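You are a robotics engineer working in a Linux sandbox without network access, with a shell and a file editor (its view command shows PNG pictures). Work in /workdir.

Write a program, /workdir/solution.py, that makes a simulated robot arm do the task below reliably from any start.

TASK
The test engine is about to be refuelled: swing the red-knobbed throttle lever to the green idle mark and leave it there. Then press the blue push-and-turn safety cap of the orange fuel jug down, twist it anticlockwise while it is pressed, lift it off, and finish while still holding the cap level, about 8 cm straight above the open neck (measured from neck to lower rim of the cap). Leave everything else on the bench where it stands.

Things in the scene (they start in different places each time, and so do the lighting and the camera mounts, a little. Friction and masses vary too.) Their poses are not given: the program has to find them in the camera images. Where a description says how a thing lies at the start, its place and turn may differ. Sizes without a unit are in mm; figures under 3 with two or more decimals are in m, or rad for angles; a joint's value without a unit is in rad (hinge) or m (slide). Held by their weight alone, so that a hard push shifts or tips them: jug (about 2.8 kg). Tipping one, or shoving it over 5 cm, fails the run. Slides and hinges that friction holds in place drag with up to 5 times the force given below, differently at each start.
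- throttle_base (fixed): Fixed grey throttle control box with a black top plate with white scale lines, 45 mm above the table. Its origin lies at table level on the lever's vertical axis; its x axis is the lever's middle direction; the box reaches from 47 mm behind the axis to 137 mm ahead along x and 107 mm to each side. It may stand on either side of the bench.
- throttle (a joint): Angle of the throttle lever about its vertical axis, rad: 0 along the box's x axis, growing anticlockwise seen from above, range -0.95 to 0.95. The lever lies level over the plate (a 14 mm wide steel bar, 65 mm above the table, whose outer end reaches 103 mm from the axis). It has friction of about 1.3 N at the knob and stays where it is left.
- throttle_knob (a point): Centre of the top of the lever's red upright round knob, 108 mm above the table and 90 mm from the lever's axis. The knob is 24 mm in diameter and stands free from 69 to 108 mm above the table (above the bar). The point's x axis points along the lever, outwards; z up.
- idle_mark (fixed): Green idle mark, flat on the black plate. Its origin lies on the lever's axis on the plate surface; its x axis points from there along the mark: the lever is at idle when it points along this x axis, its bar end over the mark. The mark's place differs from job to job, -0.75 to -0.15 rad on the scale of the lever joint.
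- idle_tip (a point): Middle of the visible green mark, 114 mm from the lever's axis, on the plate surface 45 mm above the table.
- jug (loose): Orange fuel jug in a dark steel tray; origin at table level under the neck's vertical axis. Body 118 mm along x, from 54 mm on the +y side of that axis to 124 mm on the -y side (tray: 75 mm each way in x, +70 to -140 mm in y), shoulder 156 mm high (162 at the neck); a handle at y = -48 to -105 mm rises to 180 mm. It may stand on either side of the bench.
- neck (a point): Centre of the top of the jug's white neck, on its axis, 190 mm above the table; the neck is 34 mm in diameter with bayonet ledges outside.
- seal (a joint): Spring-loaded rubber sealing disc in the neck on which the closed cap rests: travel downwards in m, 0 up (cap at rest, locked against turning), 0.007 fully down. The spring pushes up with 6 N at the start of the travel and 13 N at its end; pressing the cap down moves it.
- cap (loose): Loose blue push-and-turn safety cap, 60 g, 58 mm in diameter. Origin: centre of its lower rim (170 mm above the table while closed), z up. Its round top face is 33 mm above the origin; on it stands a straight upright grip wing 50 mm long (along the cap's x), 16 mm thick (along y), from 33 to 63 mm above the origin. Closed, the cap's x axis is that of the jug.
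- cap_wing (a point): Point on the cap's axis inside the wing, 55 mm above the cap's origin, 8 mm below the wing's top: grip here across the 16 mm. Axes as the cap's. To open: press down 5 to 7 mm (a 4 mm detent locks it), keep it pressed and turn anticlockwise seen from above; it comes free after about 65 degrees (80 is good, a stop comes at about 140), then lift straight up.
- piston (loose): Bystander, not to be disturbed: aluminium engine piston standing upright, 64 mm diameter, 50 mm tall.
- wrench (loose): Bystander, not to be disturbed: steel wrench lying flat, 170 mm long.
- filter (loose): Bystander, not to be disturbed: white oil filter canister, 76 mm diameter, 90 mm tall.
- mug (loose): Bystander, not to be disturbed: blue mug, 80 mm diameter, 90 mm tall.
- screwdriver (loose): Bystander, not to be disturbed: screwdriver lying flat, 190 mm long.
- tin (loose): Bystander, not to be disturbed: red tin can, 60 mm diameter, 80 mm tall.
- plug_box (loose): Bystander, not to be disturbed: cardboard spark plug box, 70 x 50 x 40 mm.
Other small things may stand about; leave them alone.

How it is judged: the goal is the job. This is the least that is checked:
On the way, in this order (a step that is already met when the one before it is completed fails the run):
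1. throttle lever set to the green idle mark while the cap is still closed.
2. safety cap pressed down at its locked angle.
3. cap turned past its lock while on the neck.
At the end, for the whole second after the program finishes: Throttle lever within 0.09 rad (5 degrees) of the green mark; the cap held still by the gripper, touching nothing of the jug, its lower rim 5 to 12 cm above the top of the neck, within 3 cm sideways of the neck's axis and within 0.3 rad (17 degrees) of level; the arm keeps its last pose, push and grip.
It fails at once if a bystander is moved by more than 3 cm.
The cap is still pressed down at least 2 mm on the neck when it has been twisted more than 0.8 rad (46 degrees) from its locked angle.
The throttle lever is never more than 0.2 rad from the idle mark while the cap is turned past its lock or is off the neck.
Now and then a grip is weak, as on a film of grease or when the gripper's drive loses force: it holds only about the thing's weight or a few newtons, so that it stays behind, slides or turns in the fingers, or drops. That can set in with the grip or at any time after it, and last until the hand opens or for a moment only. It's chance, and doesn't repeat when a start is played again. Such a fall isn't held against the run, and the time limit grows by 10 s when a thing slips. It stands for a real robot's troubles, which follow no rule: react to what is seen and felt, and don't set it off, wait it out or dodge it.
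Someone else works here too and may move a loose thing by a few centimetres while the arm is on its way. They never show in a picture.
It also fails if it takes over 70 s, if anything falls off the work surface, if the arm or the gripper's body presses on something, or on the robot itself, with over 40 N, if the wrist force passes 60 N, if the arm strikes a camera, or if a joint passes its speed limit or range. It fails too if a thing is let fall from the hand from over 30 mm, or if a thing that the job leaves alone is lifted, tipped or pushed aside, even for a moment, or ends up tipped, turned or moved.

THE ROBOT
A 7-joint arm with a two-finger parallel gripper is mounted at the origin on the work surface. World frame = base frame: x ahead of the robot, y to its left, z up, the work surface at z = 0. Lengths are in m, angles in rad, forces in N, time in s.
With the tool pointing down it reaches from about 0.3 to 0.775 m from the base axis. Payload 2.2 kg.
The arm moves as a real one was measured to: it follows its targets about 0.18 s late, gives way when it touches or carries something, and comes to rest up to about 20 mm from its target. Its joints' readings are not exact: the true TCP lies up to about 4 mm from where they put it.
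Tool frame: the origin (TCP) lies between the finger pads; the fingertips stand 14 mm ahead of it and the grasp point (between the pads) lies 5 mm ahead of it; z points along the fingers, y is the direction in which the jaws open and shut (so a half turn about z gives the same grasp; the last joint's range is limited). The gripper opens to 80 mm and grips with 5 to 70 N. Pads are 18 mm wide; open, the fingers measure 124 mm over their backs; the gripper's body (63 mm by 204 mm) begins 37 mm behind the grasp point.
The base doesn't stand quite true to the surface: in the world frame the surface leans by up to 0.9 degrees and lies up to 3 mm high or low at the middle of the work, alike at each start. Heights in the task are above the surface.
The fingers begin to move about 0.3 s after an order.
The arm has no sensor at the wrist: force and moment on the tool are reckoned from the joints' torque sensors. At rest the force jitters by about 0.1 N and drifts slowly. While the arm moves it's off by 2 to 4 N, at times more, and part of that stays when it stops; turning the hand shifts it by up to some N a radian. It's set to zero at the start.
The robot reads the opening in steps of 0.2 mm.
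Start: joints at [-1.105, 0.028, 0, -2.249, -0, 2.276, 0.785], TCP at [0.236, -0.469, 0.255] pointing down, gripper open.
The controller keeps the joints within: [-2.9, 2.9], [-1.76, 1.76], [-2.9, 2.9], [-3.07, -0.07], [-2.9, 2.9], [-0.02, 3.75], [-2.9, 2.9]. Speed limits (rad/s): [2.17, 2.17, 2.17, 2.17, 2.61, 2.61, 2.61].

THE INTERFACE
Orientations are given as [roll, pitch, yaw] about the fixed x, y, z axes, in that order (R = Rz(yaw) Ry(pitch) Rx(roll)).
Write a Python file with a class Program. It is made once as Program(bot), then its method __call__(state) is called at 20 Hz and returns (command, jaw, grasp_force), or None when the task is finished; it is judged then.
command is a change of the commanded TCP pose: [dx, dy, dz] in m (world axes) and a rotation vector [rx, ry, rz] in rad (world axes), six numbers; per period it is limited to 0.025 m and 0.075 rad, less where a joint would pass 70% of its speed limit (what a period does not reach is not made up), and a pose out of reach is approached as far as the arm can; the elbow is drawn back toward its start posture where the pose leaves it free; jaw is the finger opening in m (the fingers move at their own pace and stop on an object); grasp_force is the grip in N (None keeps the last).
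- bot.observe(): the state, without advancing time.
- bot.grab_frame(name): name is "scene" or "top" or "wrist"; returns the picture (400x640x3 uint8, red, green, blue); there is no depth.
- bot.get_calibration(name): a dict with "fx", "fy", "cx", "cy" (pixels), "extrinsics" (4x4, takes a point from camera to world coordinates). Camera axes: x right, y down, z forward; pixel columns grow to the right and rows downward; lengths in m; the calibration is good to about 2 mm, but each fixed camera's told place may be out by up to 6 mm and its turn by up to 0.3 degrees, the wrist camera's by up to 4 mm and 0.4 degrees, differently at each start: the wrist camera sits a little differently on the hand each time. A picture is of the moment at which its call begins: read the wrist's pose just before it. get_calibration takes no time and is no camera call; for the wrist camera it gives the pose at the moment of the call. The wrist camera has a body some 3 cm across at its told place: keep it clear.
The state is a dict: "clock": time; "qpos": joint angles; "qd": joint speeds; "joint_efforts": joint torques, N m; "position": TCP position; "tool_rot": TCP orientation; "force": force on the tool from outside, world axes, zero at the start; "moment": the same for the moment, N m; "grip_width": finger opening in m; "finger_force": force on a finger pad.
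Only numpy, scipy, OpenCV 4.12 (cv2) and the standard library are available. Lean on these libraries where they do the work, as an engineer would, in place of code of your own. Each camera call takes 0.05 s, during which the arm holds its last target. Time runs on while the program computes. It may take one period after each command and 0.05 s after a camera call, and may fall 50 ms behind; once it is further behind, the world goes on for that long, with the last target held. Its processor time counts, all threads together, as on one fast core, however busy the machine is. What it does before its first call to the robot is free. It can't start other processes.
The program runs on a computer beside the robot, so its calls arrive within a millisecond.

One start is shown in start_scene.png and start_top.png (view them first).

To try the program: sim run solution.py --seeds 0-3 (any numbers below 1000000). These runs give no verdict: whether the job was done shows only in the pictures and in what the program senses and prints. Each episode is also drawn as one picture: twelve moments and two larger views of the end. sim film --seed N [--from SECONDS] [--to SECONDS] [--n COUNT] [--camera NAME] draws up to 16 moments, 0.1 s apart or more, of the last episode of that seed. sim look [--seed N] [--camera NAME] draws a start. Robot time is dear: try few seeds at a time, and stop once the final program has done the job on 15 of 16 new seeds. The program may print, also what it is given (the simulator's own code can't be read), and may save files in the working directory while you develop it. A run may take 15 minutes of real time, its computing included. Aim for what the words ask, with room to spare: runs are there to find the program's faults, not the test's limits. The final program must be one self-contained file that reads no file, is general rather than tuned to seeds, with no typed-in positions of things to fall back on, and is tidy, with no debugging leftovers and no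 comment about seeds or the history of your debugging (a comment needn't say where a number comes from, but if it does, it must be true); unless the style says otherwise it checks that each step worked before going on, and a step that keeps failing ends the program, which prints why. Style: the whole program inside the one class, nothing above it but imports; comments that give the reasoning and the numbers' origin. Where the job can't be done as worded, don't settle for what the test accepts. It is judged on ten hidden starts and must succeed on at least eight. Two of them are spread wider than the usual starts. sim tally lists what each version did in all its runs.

```bash
cd /workdir; ls -la; sim --help; nproc; python3 -c "import cv2,scipy,numpy;print(cv2.__version__,scipy.__version__,numpy.__version__)"; python3 --version
```

View /workdir/start_scene.png

View /workdir/start_top.png

```text
total 728
drwxr-xr-x  3 agent agent   4096 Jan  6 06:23 .
drwxr-xr-x 23 root  root    4096 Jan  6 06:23 ..
drwxr-xr-x  2 agent agent   4096 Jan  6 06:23 pics
-rw-r--r--  1 agent agent 406185 Jan  1  1970 start_scene.png
-rw-r--r--  1 agent agent 321657 Jan  1  1970 start_top.png
usage: sim [-h] {run,look,film,tally} ...

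positional arguments:
  {run,look,film,tally}

options:
  -h, --help            show this help message and exit
4
4.12.0 1.16.1 2.3.5
Python 3.13.15
```

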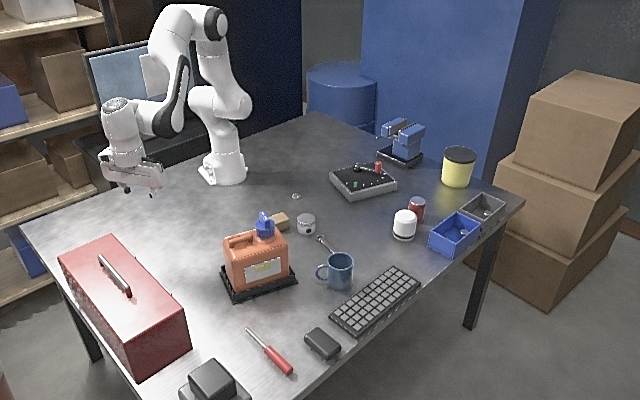

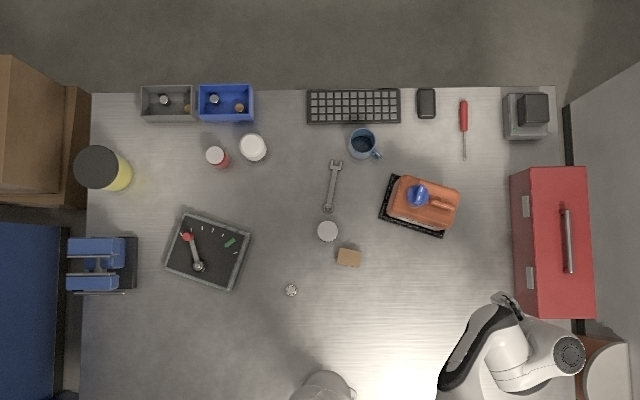

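```bash
cd /workdir; for c in run look film tally; do sim $c --help; done; sim tally; ls pics; time sim look --seed 1
```

```text
usage: sim run [-h] [--seeds SEEDS] [--film] program

positional arguments:
  program

options:
  -h, --help     show this help message and exit
  --seeds SEEDS
  --film
usage: sim look [-h] [--seed SEED] [--camera CAMERA]

options:
  -h, --help       show this help message and exit
  --seed SEED
  --camera CAMERA
usage: sim film [-h] [--seed SEED] [--from START] [--to STOP] [--n N]
                [--camera CAMERA]

options:
  -h, --help       show this help message and exit
  --seed SEED
  --from START
  --to STOP
  --n N
  --camera CAMERA
usage: sim tally [-h] [program]

positional arguments:
  program

options:
  -h, --help  show this help message and exit
no runs yet
picture: /workdir/pics/look_1.png

real	0m4.276s
user	0m0.043s
sys	0m0.013s
```

View /workdir/pics/look_1.png

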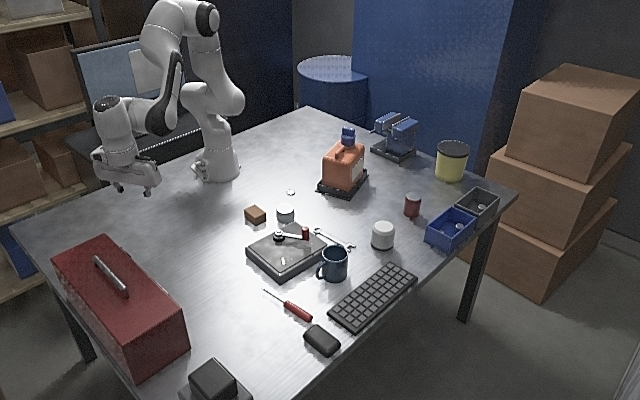

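```bash
cd /workdir; mkdir -p dev data; for s in $(seq 0 23); do sim look --seed $s --camera top >/dev/null; cp pics/look_$s*.png data/ ; done; ls pics data
cat > dev/cap.py <<'E'
import numpy as np, cv2, pickle
class Program:
    def __init__(s,bot):
        s.bot=bot
    def __call__(s,st):
        np.set_printoptions(precision=4,suppress=True)
        print(st)
        for n in ['scene','top','wrist']:
            print(n,s.bot.get_calibration(n))
            cv2.imwrite(f'/workdir/data/cap_{n}.png',s.bot.grab_frame(n)[...,::-1])
        return None
E
time sim run dev/cap.py --seeds 0
```

```text
data:
look_1.png
look_10.png
look_11.png
look_12.png
look_13.png
look_14.png
look_15.png
look_16.png
look_17.png
look_18.png
look_19.png
look_2.png
look_20.png
look_21.png
look_22.png
look_23.png
look_3.png
look_4.png
look_5.png
look_6.png
look_7.png
look_8.png
look_9.png

pics:
look_1.png
look_10.png
look_11.png
look_12.png
look_13.png
look_14.png
look_15.png
look_16.png
look_17.png
look_18.png
look_19.png
look_2.png
look_20.png
look_21.png
look_22.png
look_23.png
look_24.png
look_25.png
look_3.png
look_4.png
look_5.png
look_6.png
look_7.png
look_8.png
look_9.png
seed 0: ran (1.45 s)
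  peaks (forces smoothed over 0.04 s; joint_speed as a share of its limit): {'wrist_N': 0.04, 'joint_speed': 0.0}
  printed:
    {'clock': 0.0, 'qpos': array([-1.1051,  0.0278,  0.0001, -2.2524, -0.    ,  2.2766,  0.7854]), 'qd': array([-0.0024, -0.0006, -0.0021,  0.0007,  0.0014,  0.0041,  0.0002]), 'joint_efforts': array([  0.1525, -29.5306,   0.1772,  21.4368,   0.473 ,   2.4277,
             0.0297]), 'position': array([ 0.2352, -0.4678,  0.2531]), 'tool_rot': array([-3.1416,  0.0036, -1.105 ]), 'force': array([0., 0., 0.]), 'moment': array([-0.0024, -0.0016, -0.0037]), 'finger_force': 0.0, 'grip_width': 0.08058499999999999}
    scene {'fx': 459.4024444424473, 'fy': 459.4024444424473, 'cx': 314.6229931527233, 'cy': 199.7808232206891, 'extrinsics': array([[ 0.7069,  0.419 , -0.5699,  1.4211],
           [ 0.7073, -0.4229,  0.5664, -0.879 ],
           [-0.0037, -0.8035, -0.5953,  1.055 ],
           [ 0.    ,  0.    ,  0.    ,  1.    ]])}
    top {'fx': 458.70179441727214, 'fy': 458.70179441727214, 'cx': 322.31729547420383, 'cy': 199.4123114221174, 'extrinsics': array([[-0.0073, -0.9953,  0.0967,  0.4397],
           [-0.9999,  0.0066, -0.0077, -0.0199],
           [ 0.007 , -0.0967, -0.9953,  1.4113],
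           [ 0.    ,  0.    ,  0.    ,  1.    ]])}
    wrist {'fx': 415.77043173667505, 'fy': 415.77043173667505, 'cx': 318.4017610040612, 'cy': 202.3140255748632, 'extrinsics': array([[-0.8935, -0.4249, -0.1454,  0.2881],
           [-0.4491,  0.8458,  0.288 , -0.5186],
           [ 0.0006,  0.3226, -0.9465,  0.3306],
           [ 0.    ,  0.    ,  0.    ,  1.    ]])}
1 run
cp: cannot stat 'pics/look_0*.png': No such file or directory

real	0m6.107s
user	0m0.066s
sys	0m0.017s
```

```bash
cd /workdir; ls -la pics data | head -80; python3 -c "
import cv2,numpy as np
im=[cv2.imread(f'pics/look_{i}.png') for i in range(2,26)]
for k in range(2):
    s=im[k*12:k*12+12]
    cv2.imwrite(f'dev/m{k}.png',np.vstack([np.hstack(s[i*3:i*3+3]) for i in range(4)]))
"
```

View /workdir/dev/m0.png

View /workdir/dev/m1.png

View /workdir/data/cap_wrist.png

```text
data:
total 8720
drwxr-xr-x 2 agent agent   4096 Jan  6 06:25 .
drwxr-xr-x 5 agent agent   4096 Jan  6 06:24 ..
-rw-r--r-- 1 agent agent 456191 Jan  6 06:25 cap_scene.png
-rw-r--r-- 1 agent agent 394303 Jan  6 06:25 cap_top.png
-rw-r--r-- 1 agent agent 504391 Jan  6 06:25 cap_wrist.png
-rw-r--r-- 1 agent agent 409040 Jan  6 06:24 look_1.png
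-rw-r--r-- 1 agent agent 326921 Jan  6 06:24 look_10.png
-rw-r--r-- 1 agent agent 330628 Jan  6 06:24 look_11.png
-rw-r--r-- 1 agent agent 326970 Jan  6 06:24 look_12.png
-rw-r--r-- 1 agent agent 323093 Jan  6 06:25 look_13.png
-rw-r--r-- 1 agent agent 321520 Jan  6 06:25 look_14.png
-rw-r--r-- 1 agent agent 321231 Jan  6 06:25 look_15.png
-rw-r--r-- 1 agent agent 323758 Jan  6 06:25 look_16.png
-rw-r--r-- 1 agent agent 319578 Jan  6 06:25 look_17.png
-rw-r--r-- 1 agent agent 320848 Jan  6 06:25 look_18.png
-rw-r--r-- 1 agent agent 324687 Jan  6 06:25 look_19.png
-rw-r--r-- 1 agent agent 331510 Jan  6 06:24 look_2.png
-rw-r--r-- 1 agent agent 323050 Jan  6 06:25 look_20.png
-rw-r--r-- 1 agent agent 322664 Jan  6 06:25 look_21.png
-rw-r--r-- 1 agent agent 323166 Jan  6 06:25 look_22.png
-rw-r--r-- 1 agent agent 316937 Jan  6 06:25 look_23.png
-rw-r--r-- 1 agent agent 319905 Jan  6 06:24 look_3.png
-rw-r--r-- 1 agent agent 326369 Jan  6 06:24 look_4.png
-rw-r--r-- 1 agent agent 320158 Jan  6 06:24 look_5.png
-rw-r--r-- 1 agent agent 318136 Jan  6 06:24 look_6.png
-rw-r--r-- 1 agent agent 328064 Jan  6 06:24 look_7.png
-rw-r--r-- 1 agent agent 316374 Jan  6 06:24 look_8.png
-rw-r--r-- 1 agent agent 317434 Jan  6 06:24 look_9.png

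pics:
total 8016
drwxr-xr-x 2 agent agent   4096 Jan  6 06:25 .
drwxr-xr-x 5 agent agent   4096 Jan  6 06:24 ..
-rw-r--r-- 1 agent agent 409040 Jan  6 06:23 look_1.png
-rw-r--r-- 1 agent agent 326921 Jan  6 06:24 look_10.png
-rw-r--r-- 1 agent agent 330628 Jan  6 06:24 look_11.png
-rw-r--r-- 1 agent agent 326970 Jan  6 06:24 look_12.png
-rw-r--r-- 1 agent agent 323093 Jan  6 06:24 look_13.png
-rw-r--r-- 1 agent agent 321520 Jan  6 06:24 look_14.png
-rw-r--r-- 1 agent agent 321231 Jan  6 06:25 look_15.png
-rw-r--r-- 1 agent agent 323758 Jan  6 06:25 look_16.png
-rw-r--r-- 1 agent agent 319578 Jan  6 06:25 look_17.png
-rw-r--r-- 1 agent agent 320848 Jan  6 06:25 look_18.png
-rw-r--r-- 1 agent agent 324687 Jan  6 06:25 look_19.png
-rw-r--r-- 1 agent agent 331510 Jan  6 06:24 look_2.png
-rw-r--r-- 1 agent agent 323050 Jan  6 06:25 look_20.png
-rw-r--r-- 1 agent agent 322664 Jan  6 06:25 look_21.png
-rw-r--r-- 1 agent agent 323166 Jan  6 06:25 look_22.png
-rw-r--r-- 1 agent agent 316937 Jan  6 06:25 look_23.png
-rw-r--r-- 1 agent agent 317754 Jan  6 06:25 look_24.png
-rw-r--r-- 1 agent agent 322514 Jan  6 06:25 look_25.png
-rw-r--r-- 1 agent agent 319905 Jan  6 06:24 look_3.png
-rw-r--r-- 1 agent agent 326369 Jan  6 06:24 look_4.png
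-rw-r--r-- 1 agent agent 320158 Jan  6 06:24 look_5.png
-rw-r--r-- 1 agent agent 318136 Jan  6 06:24 look_6.png
-rw-r--r-- 1 agent agent 328064 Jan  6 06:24 look_7.png
-rw-r--r-- 1 agent agent 316374 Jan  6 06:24 look_8.png
-rw-r--r-- 1 agent agent 317434 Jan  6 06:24 look_9.png
```

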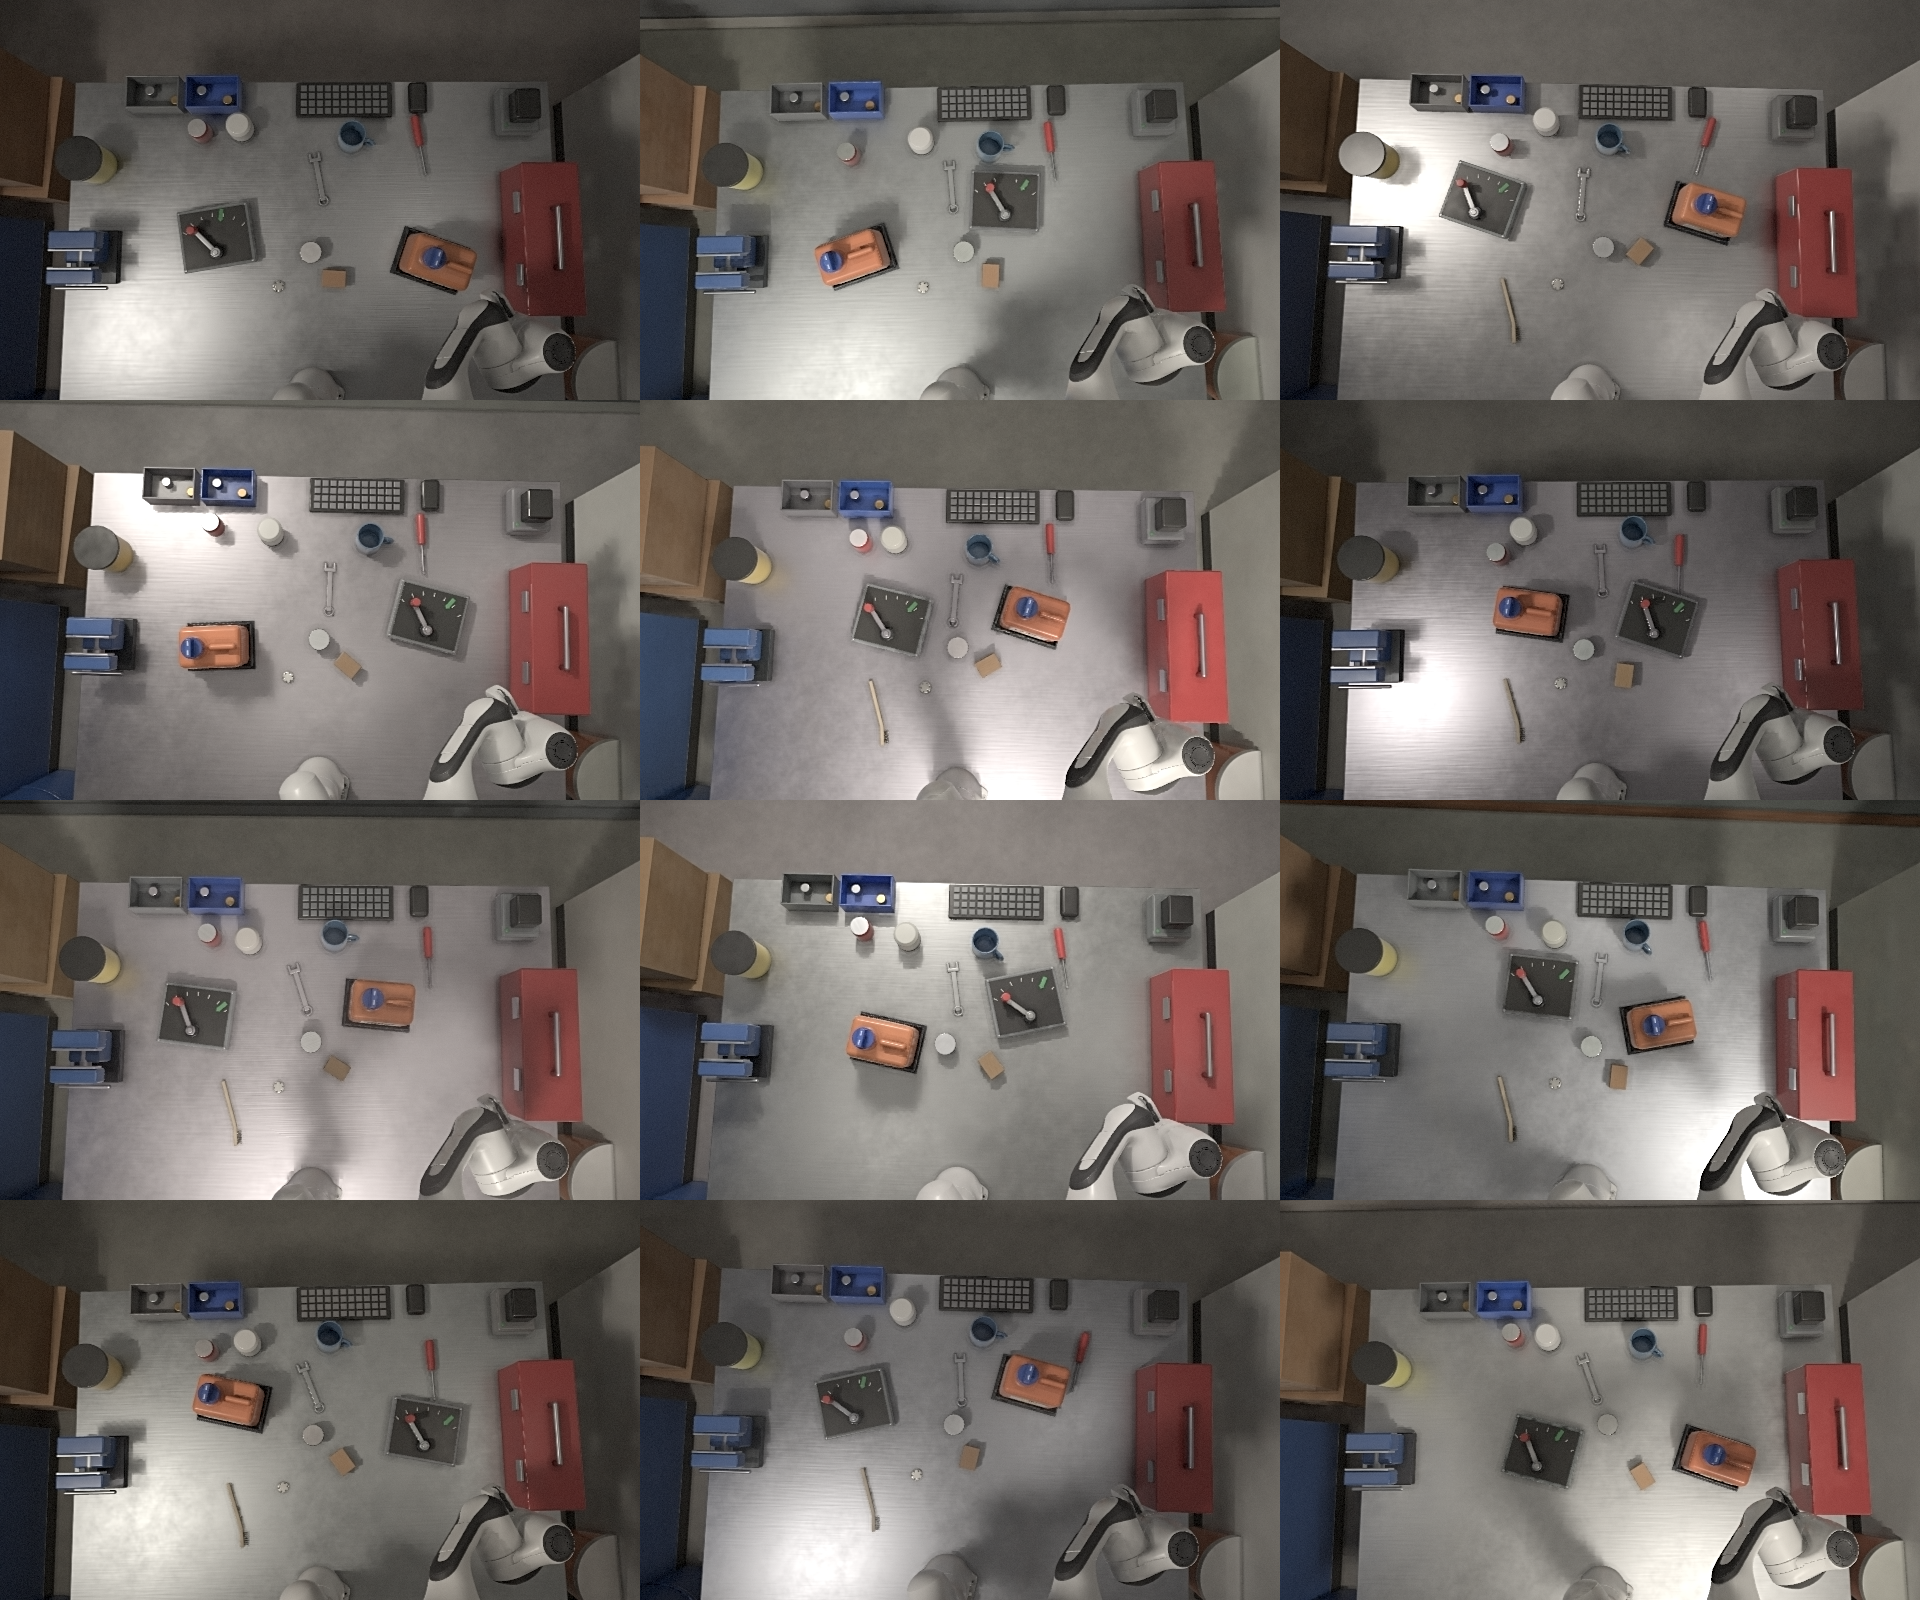

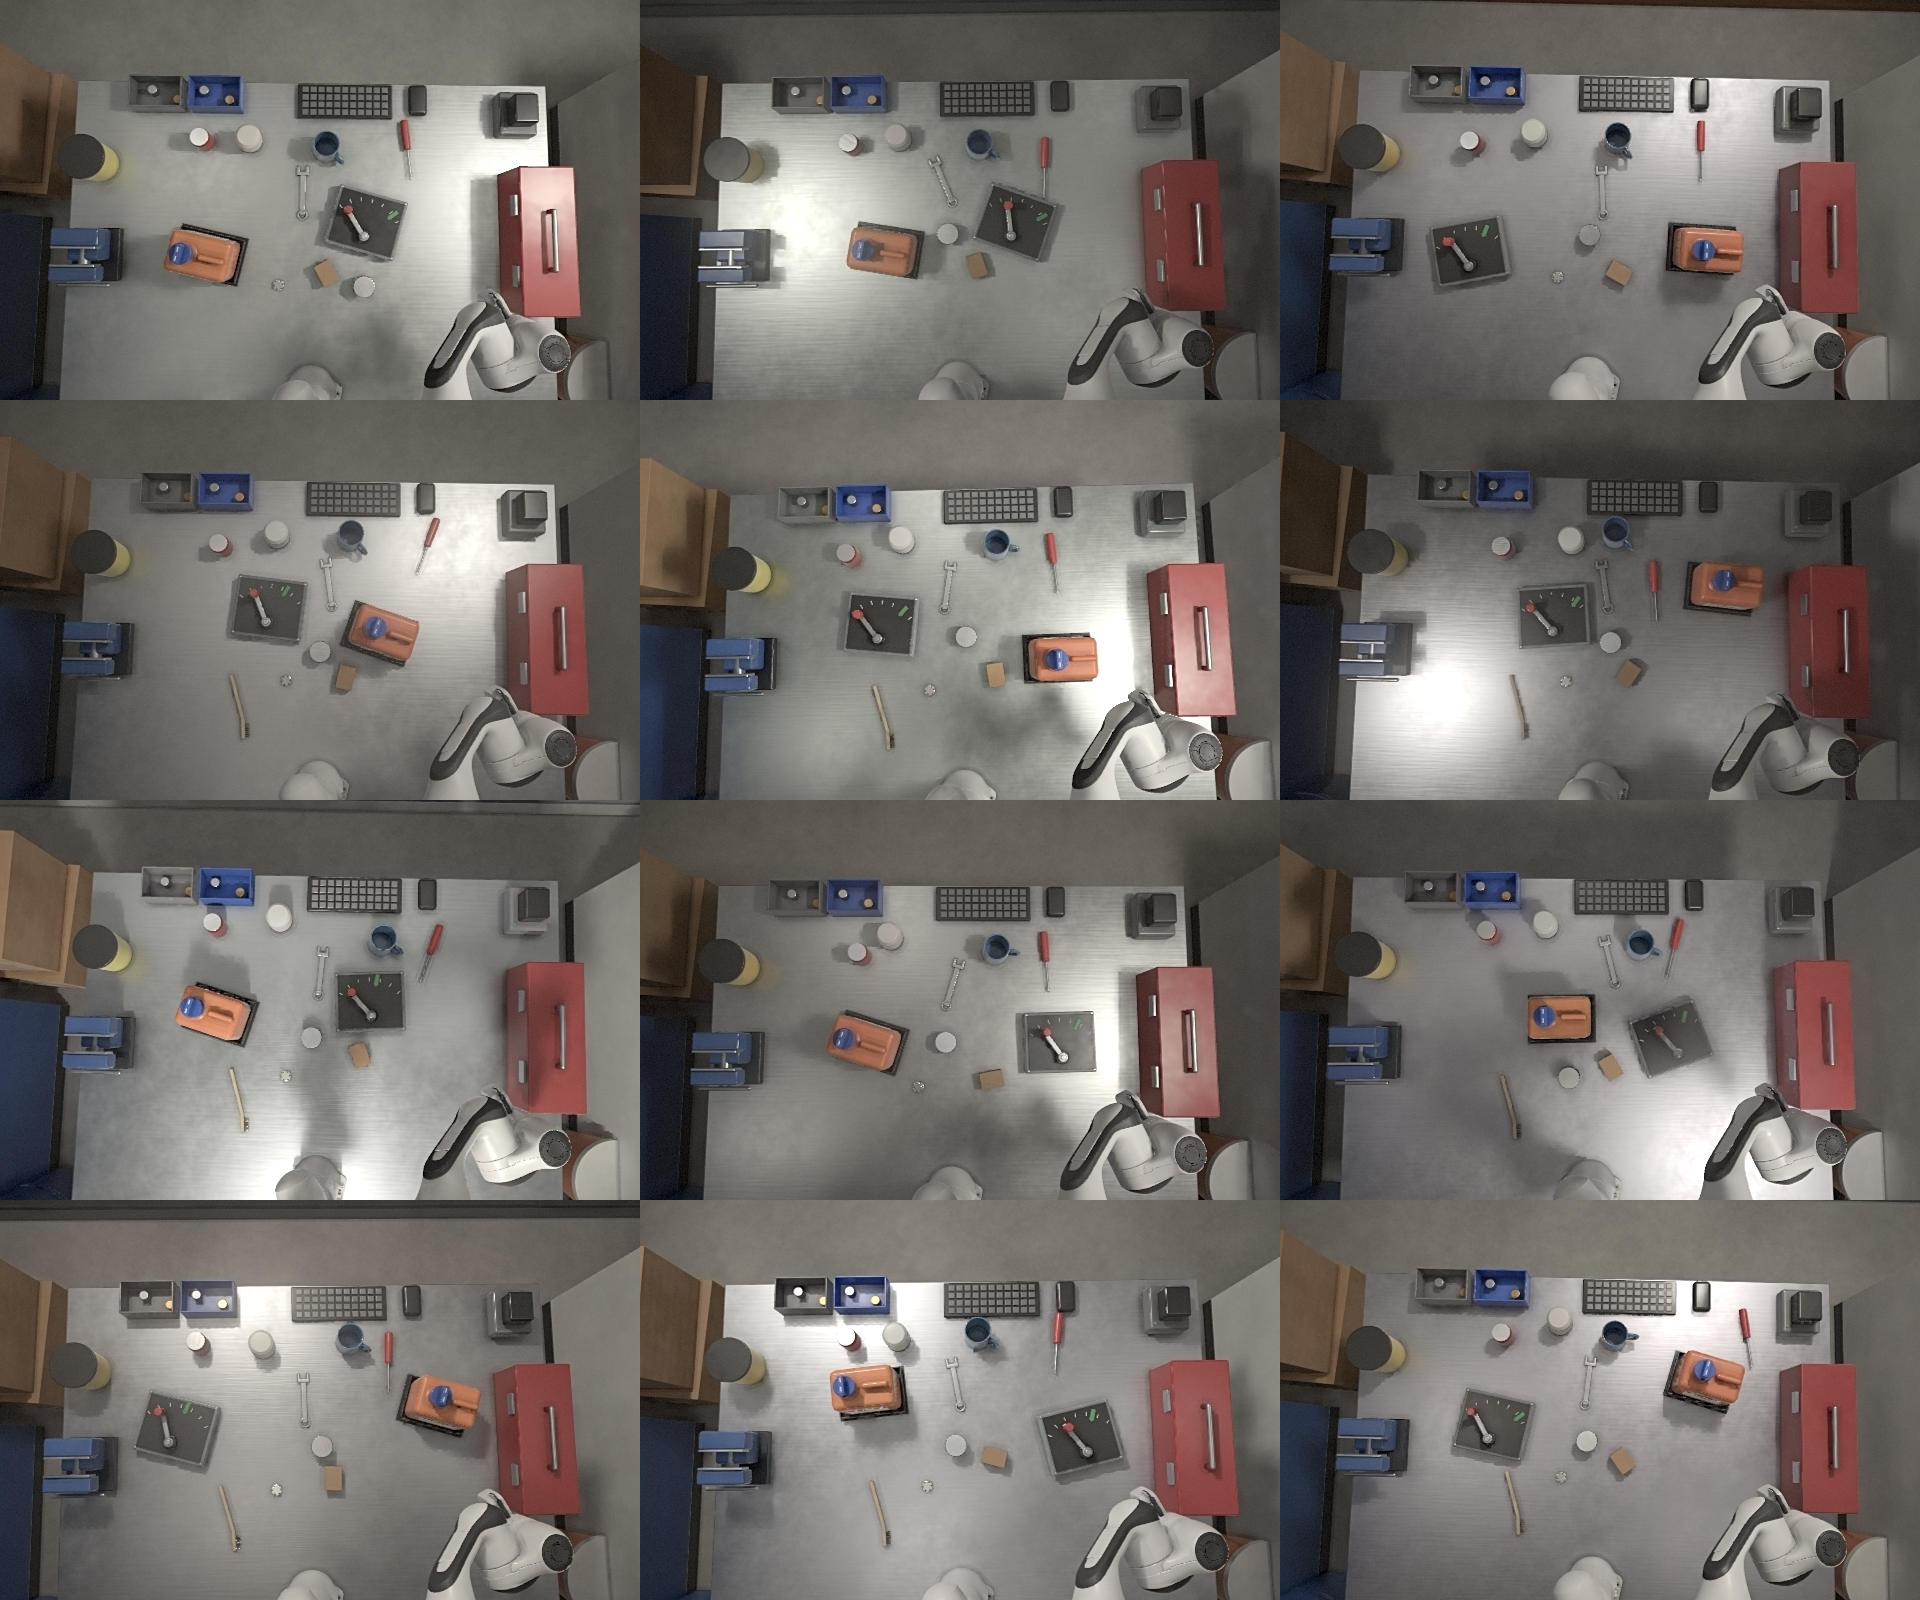

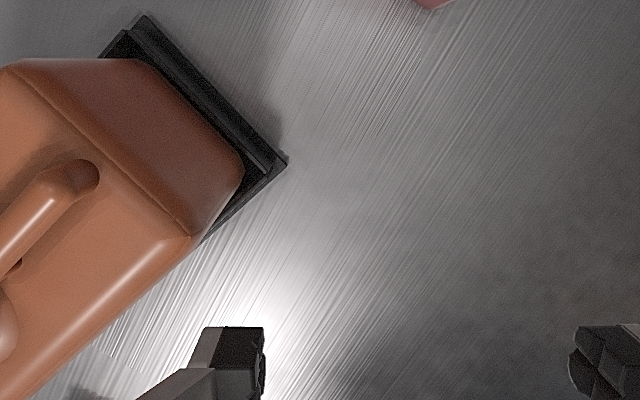

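```bash
cd /workdir; python3 -c "
import cv2,numpy as np
a=cv2.imread('data/cap_top.png');b=cv2.imread('data/cap_scene.png')
cv2.imwrite('dev/t.png',cv2.resize(np.vstack([a,b]),None,fx=2,fy=2,interpolation=cv2.INTER_CUBIC))
from scipy.spatial.transform import Rotation as R
Rt=R.from_euler('xyz',[-3.1416,0.0036,-1.105]).as_matrix();p=np.array([0.2352,-0.4678,0.2531])
E=np.array([[-0.8935, -0.4249, -0.1454,  0.2881],[-0.4491,  0.8458,  0.288 , -0.5186],[ 0.0006,  0.3226, -0.9465,  0.3306]])
print(Rt.round(3));print((Rt.T@E[:,:3]).round(3),Rt.T@(E[:,3]-p))
"
```

View /workdir/dev/t.png

```text
[[ 0.449 -0.893 -0.002]
 [-0.893 -0.449  0.003]
 [-0.004  0.    -1.   ]]
[[-0.    -0.948 -0.319]
 [ 1.    -0.     0.001]
 [-0.001 -0.319  0.948]] [ 0.06886774 -0.02444766 -0.07774861]
```

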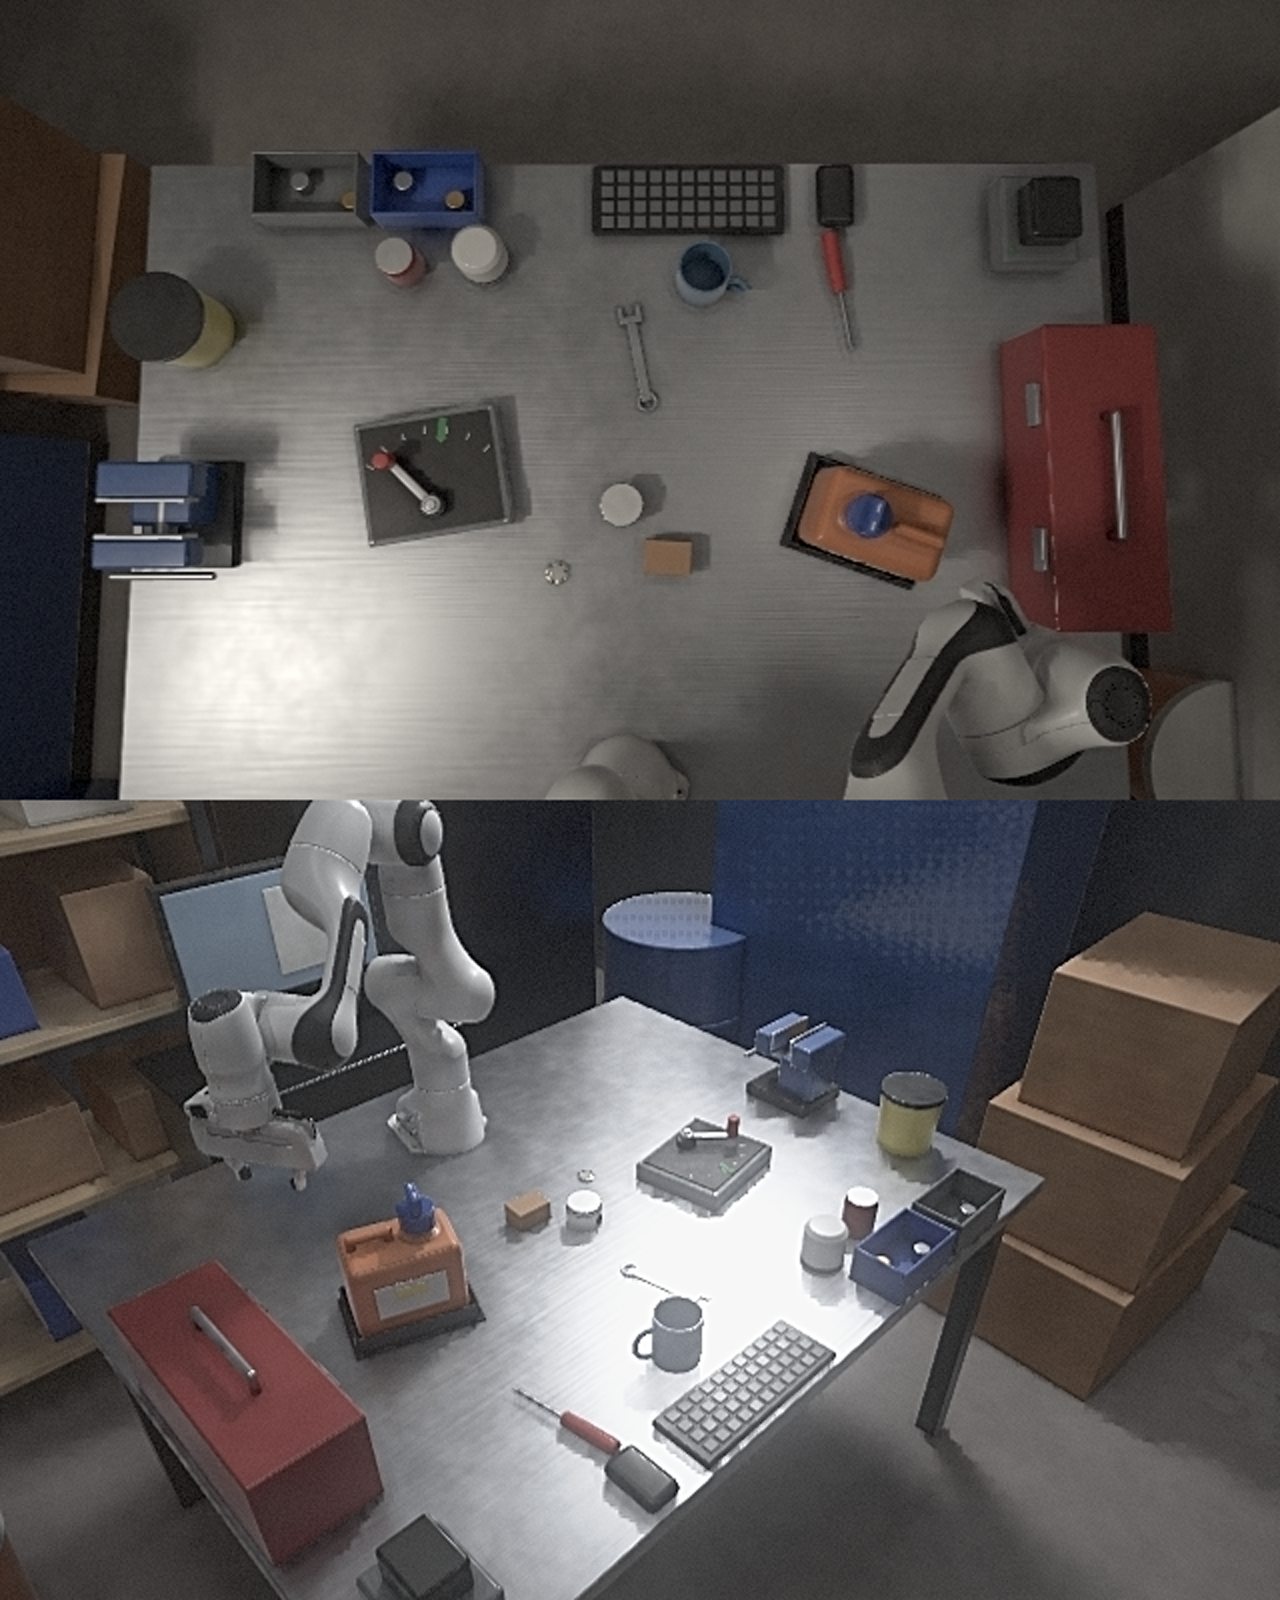

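```bash
cd /workdir; cat > dev/coarse.py <<'E'
import cv2,numpy as np
cal={'fx': 458.7, 'fy': 458.7, 'cx': 322.3, 'cy': 199.4, 'extrinsics': np.array([[-0.0073, -0.9953,  0.0967,  0.4397],[-0.9999,  0.0066, -0.0077, -0.0199],[ 0.007 , -0.0967, -0.9953,  1.4113],[0,0,0,1]])}
def up(uv,z):
    E=cal['extrinsics'];d=E[:3,:3]@[(uv[0]-cal['cx'])/cal['fx'],(uv[1]-cal['cy'])/cal['fy'],1]
    return E[:3,3]+d*(z-E[2,3])/d[2]
def masks(im):
    hsv=cv2.cvtColor(cv2.GaussianBlur(im,(3,3),0),cv2.COLOR_BGR2HSV);h,s,v=[hsv[...,i].astype(int) for i in range(3)]
    return dict(blue=(h>100)&(h<130)&(s>90)&(v>30),orange=(h>5)&(h<18)&(s>100)&(v>50),red=((h<5)|(h>170))&(s>90)&(v>40),green=(h>45)&(h<85)&(s>55)&(v>40))
if __name__=='__main__':
  out=[]
  for i in range(2,26):
    im=cv2.imread(f'pics/look_{i}.png');m=masks(im)
    o=im//3
    for k,c in dict(blue=(255,0,0),orange=(0,160,255),red=(0,0,255),green=(0,255,0)).items(): o[m[k]]=c
    out.append(o[60:330,100:560])
    n,l,st,ce=cv2.connectedComponentsWithStats(m['green'].astype('u1'));j=1+st[1:,4].argmax()
    g=up(ce[j],.045)
    n2,l,st2,ce2=cv2.connectedComponentsWithStats(m['blue'].astype('u1'))
    org=cv2.blur(m['orange'].astype('f4'),(41,41))
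    j2=max(range(1,n2),key=lambda k:org[int(ce2[k][1]),int(ce2[k][0])]*(150<st2[k,4]<700))
    print(i-2,n-1,st[j,4],g.round(3),st2[j2,4],up(ce2[j2],.21).round(3), cv2.cvtColor(im,cv2.COLOR_BGR2HSV)[int(ce[j][1]),int(ce[j][0])])
  cv2.imwrite('dev/t.png',np.vstack([np.hstack(out[i*4:i*4+4]) for i in range(6)]))
  print(up((501,172),0),up((522,163),.15),up((522,163),.12))
E
python3 dev/coarse.py
```

View /workdir/dev/t.png

```text
0 1 33 [0.531 0.275 0.045] 180 [ 0.403 -0.319  0.21 ] [59 58 92]
1 1 4 [ 0.618 -0.209  0.045] 189 [0.398 0.312 0.21 ] [52 65 71]
Traceback (most recent call last):
  File "/workdir/dev/coarse.py", line 16, in <module>
    n,l,st,ce=cv2.connectedComponentsWithStats(m['green'].astype('u1'));j=1+st[1:,4].argmax()
                                                                            ~~~~~~~~~~~~~~~^^
ValueError: attempt to get argmax of an empty sequence
```

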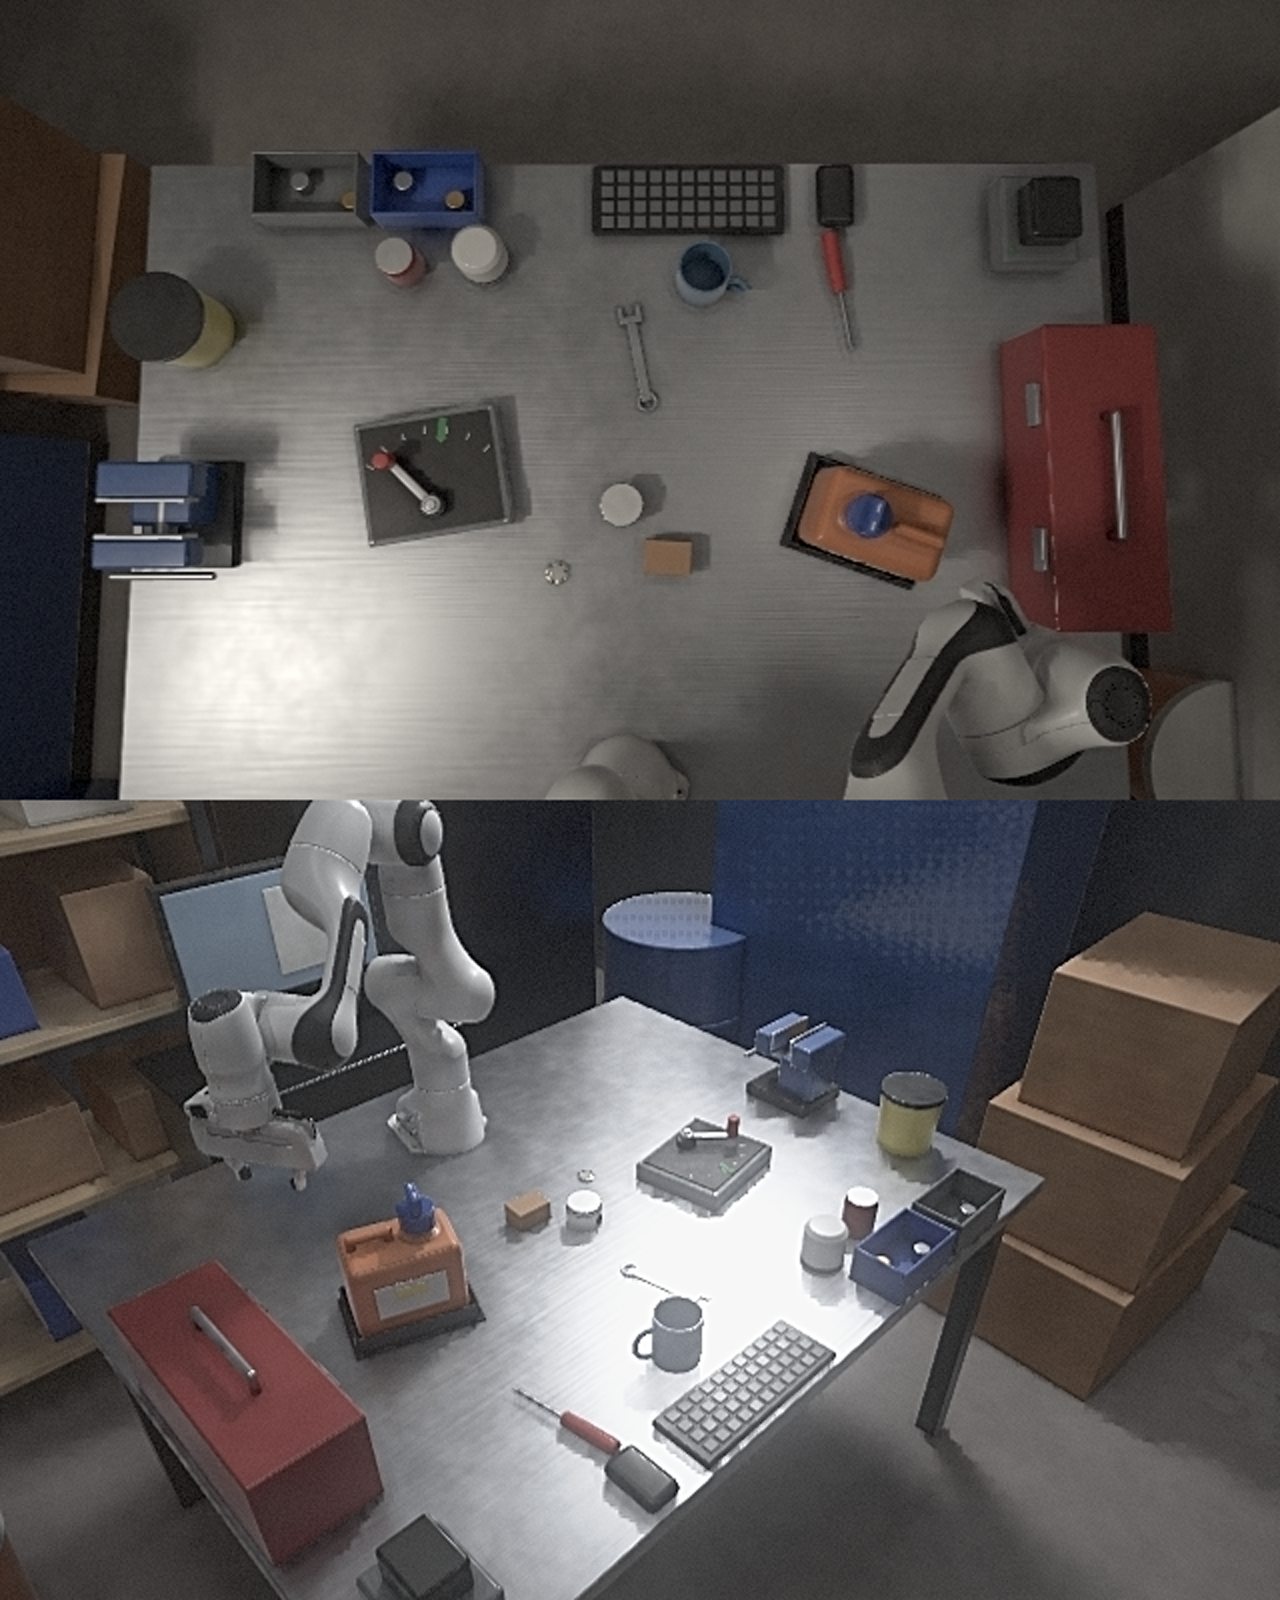

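```bash
cd /workdir; cat > dev/c2.py <<'E'
from coarse import *
from scipy import ndimage as ni
out=[]
for i in range(2,26):
    im=cv2.imread(f'pics/look_{i}.png');f=cv2.GaussianBlur(im.astype('f4'),(0,0),1.2);b,g,r=cv2.split(f)
    gr=g-np.maximum(r,b); gr=gr-cv2.blur(gr,(21,21))
    pk=np.argwhere((gr==ni.maximum_filter(gr,15)));pk=sorted(pk,key=lambda p:-gr[tuple(p)])[:3]
    print(i-2,[(up(p[::-1],.045).round(2)[:2].tolist(),round(float(gr[tuple(p)]),1)) for p in pk])
    y,x=pk[0]
    out.append(cv2.resize(np.pad(im,((60,60),(60,60),(0,0)))[y+60-25:y+60+65,x+60-70:x+60+40],None,fx=3,fy=3,interpolation=cv2.INTER_CUBIC))
cv2.imwrite('dev/t.png',np.vstack([np.hstack(out[i*6:i*6+6]) for i in range(4)]))
print(up((501,172),0),up((522,163),.15),up((522,163),.12))
E
python3 dev/c2.py
```

View /workdir/dev/t.png

```text
0 [([0.54, -0.61], 25.0), ([0.58, -0.61], 24.6), ([0.37, -0.61], 22.5)]
1 [([0.37, 0.34], 29.6), ([0.89, 0.33], 29.5), ([0.87, 0.26], 28.2)]
2 [([0.32, -0.59], 35.1), ([0.52, -0.71], 35.1), ([0.36, -0.59], 34.5)]
3 [([0.58, -0.64], 35.3), ([0.55, -0.64], 35.3), ([0.37, -0.63], 34.9)]
4 [([0.35, -0.74], 50.0), ([0.51, -0.74], 45.9), ([0.45, -0.74], 45.7)]
5 [([0.89, 0.26], 25.2), ([0.53, 0.23], 24.3), ([0.52, 0.26], 23.4)]
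6 [([0.36, -0.73], 28.1), ([0.4, -0.73], 25.7), ([0.55, 0.27], 25.4)]
7 [([0.56, -0.64], 40.5), ([0.52, -0.64], 39.9), ([0.51, -0.77], 37.4)]
8 [([0.36, -0.71], 36.6), ([0.51, -0.72], 34.5), ([0.45, -0.71], 32.6)]
9 [([0.59, -0.61], 29.3), ([0.55, -0.61], 29.1), ([0.38, -0.61], 26.9)]
10 [([0.58, -0.6], 25.7), ([0.63, -0.2], 25.3), ([0.55, -0.6], 24.8)]
11 [([0.53, -0.75], 37.3), ([0.38, -0.75], 37.2), ([0.43, -0.75], 35.6)]
12 [([0.36, -0.6], 33.6), ([0.91, 0.33], 32.5), ([0.33, -0.6], 32.3)]
13 [([0.38, -0.61], 28.7), ([0.59, -0.62], 28.2), ([0.34, -0.62], 28.0)]
14 [([0.54, -0.72], 30.4), ([0.44, -0.35], 29.0), ([0.38, -0.72], 28.5)]
15 [([0.37, -0.75], 29.0), ([0.53, -0.75], 26.7), ([0.92, 0.3], 26.6)]
16 [([0.88, 0.31], 38.1), ([0.53, -0.76], 34.9), ([0.58, -0.63], 32.1)]
17 [([0.57, -0.64], 26.7), ([0.54, -0.63], 26.0), ([0.36, -0.63], 23.7)]
18 [([0.53, 0.34], 39.9), ([0.38, -0.74], 38.4), ([0.56, 0.33], 36.0)]
19 [([0.47, 0.29], 23.5), ([0.57, -0.6], 23.4), ([0.53, -0.72], 23.2)]
20 [([0.39, -0.71], 28.4), ([0.51, 0.12], 27.2), ([0.54, -0.71], 26.5)]
21 [([0.54, -0.6], 32.0), ([0.57, -0.59], 31.7), ([0.36, -0.6], 30.9)]
22 [([0.58, -0.64], 38.4), ([0.55, -0.64], 38.2), ([0.37, -0.64], 38.1)]
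23 [([0.53, -0.72], 32.3), ([0.38, -0.72], 30.4), ([0.93, 0.31], 29.1)]
[ 0.65896046 -0.58859022  0.        ] [ 0.66068665 -0.58810056  0.15      ] [ 0.66594281 -0.60161521  0.12      ]
```

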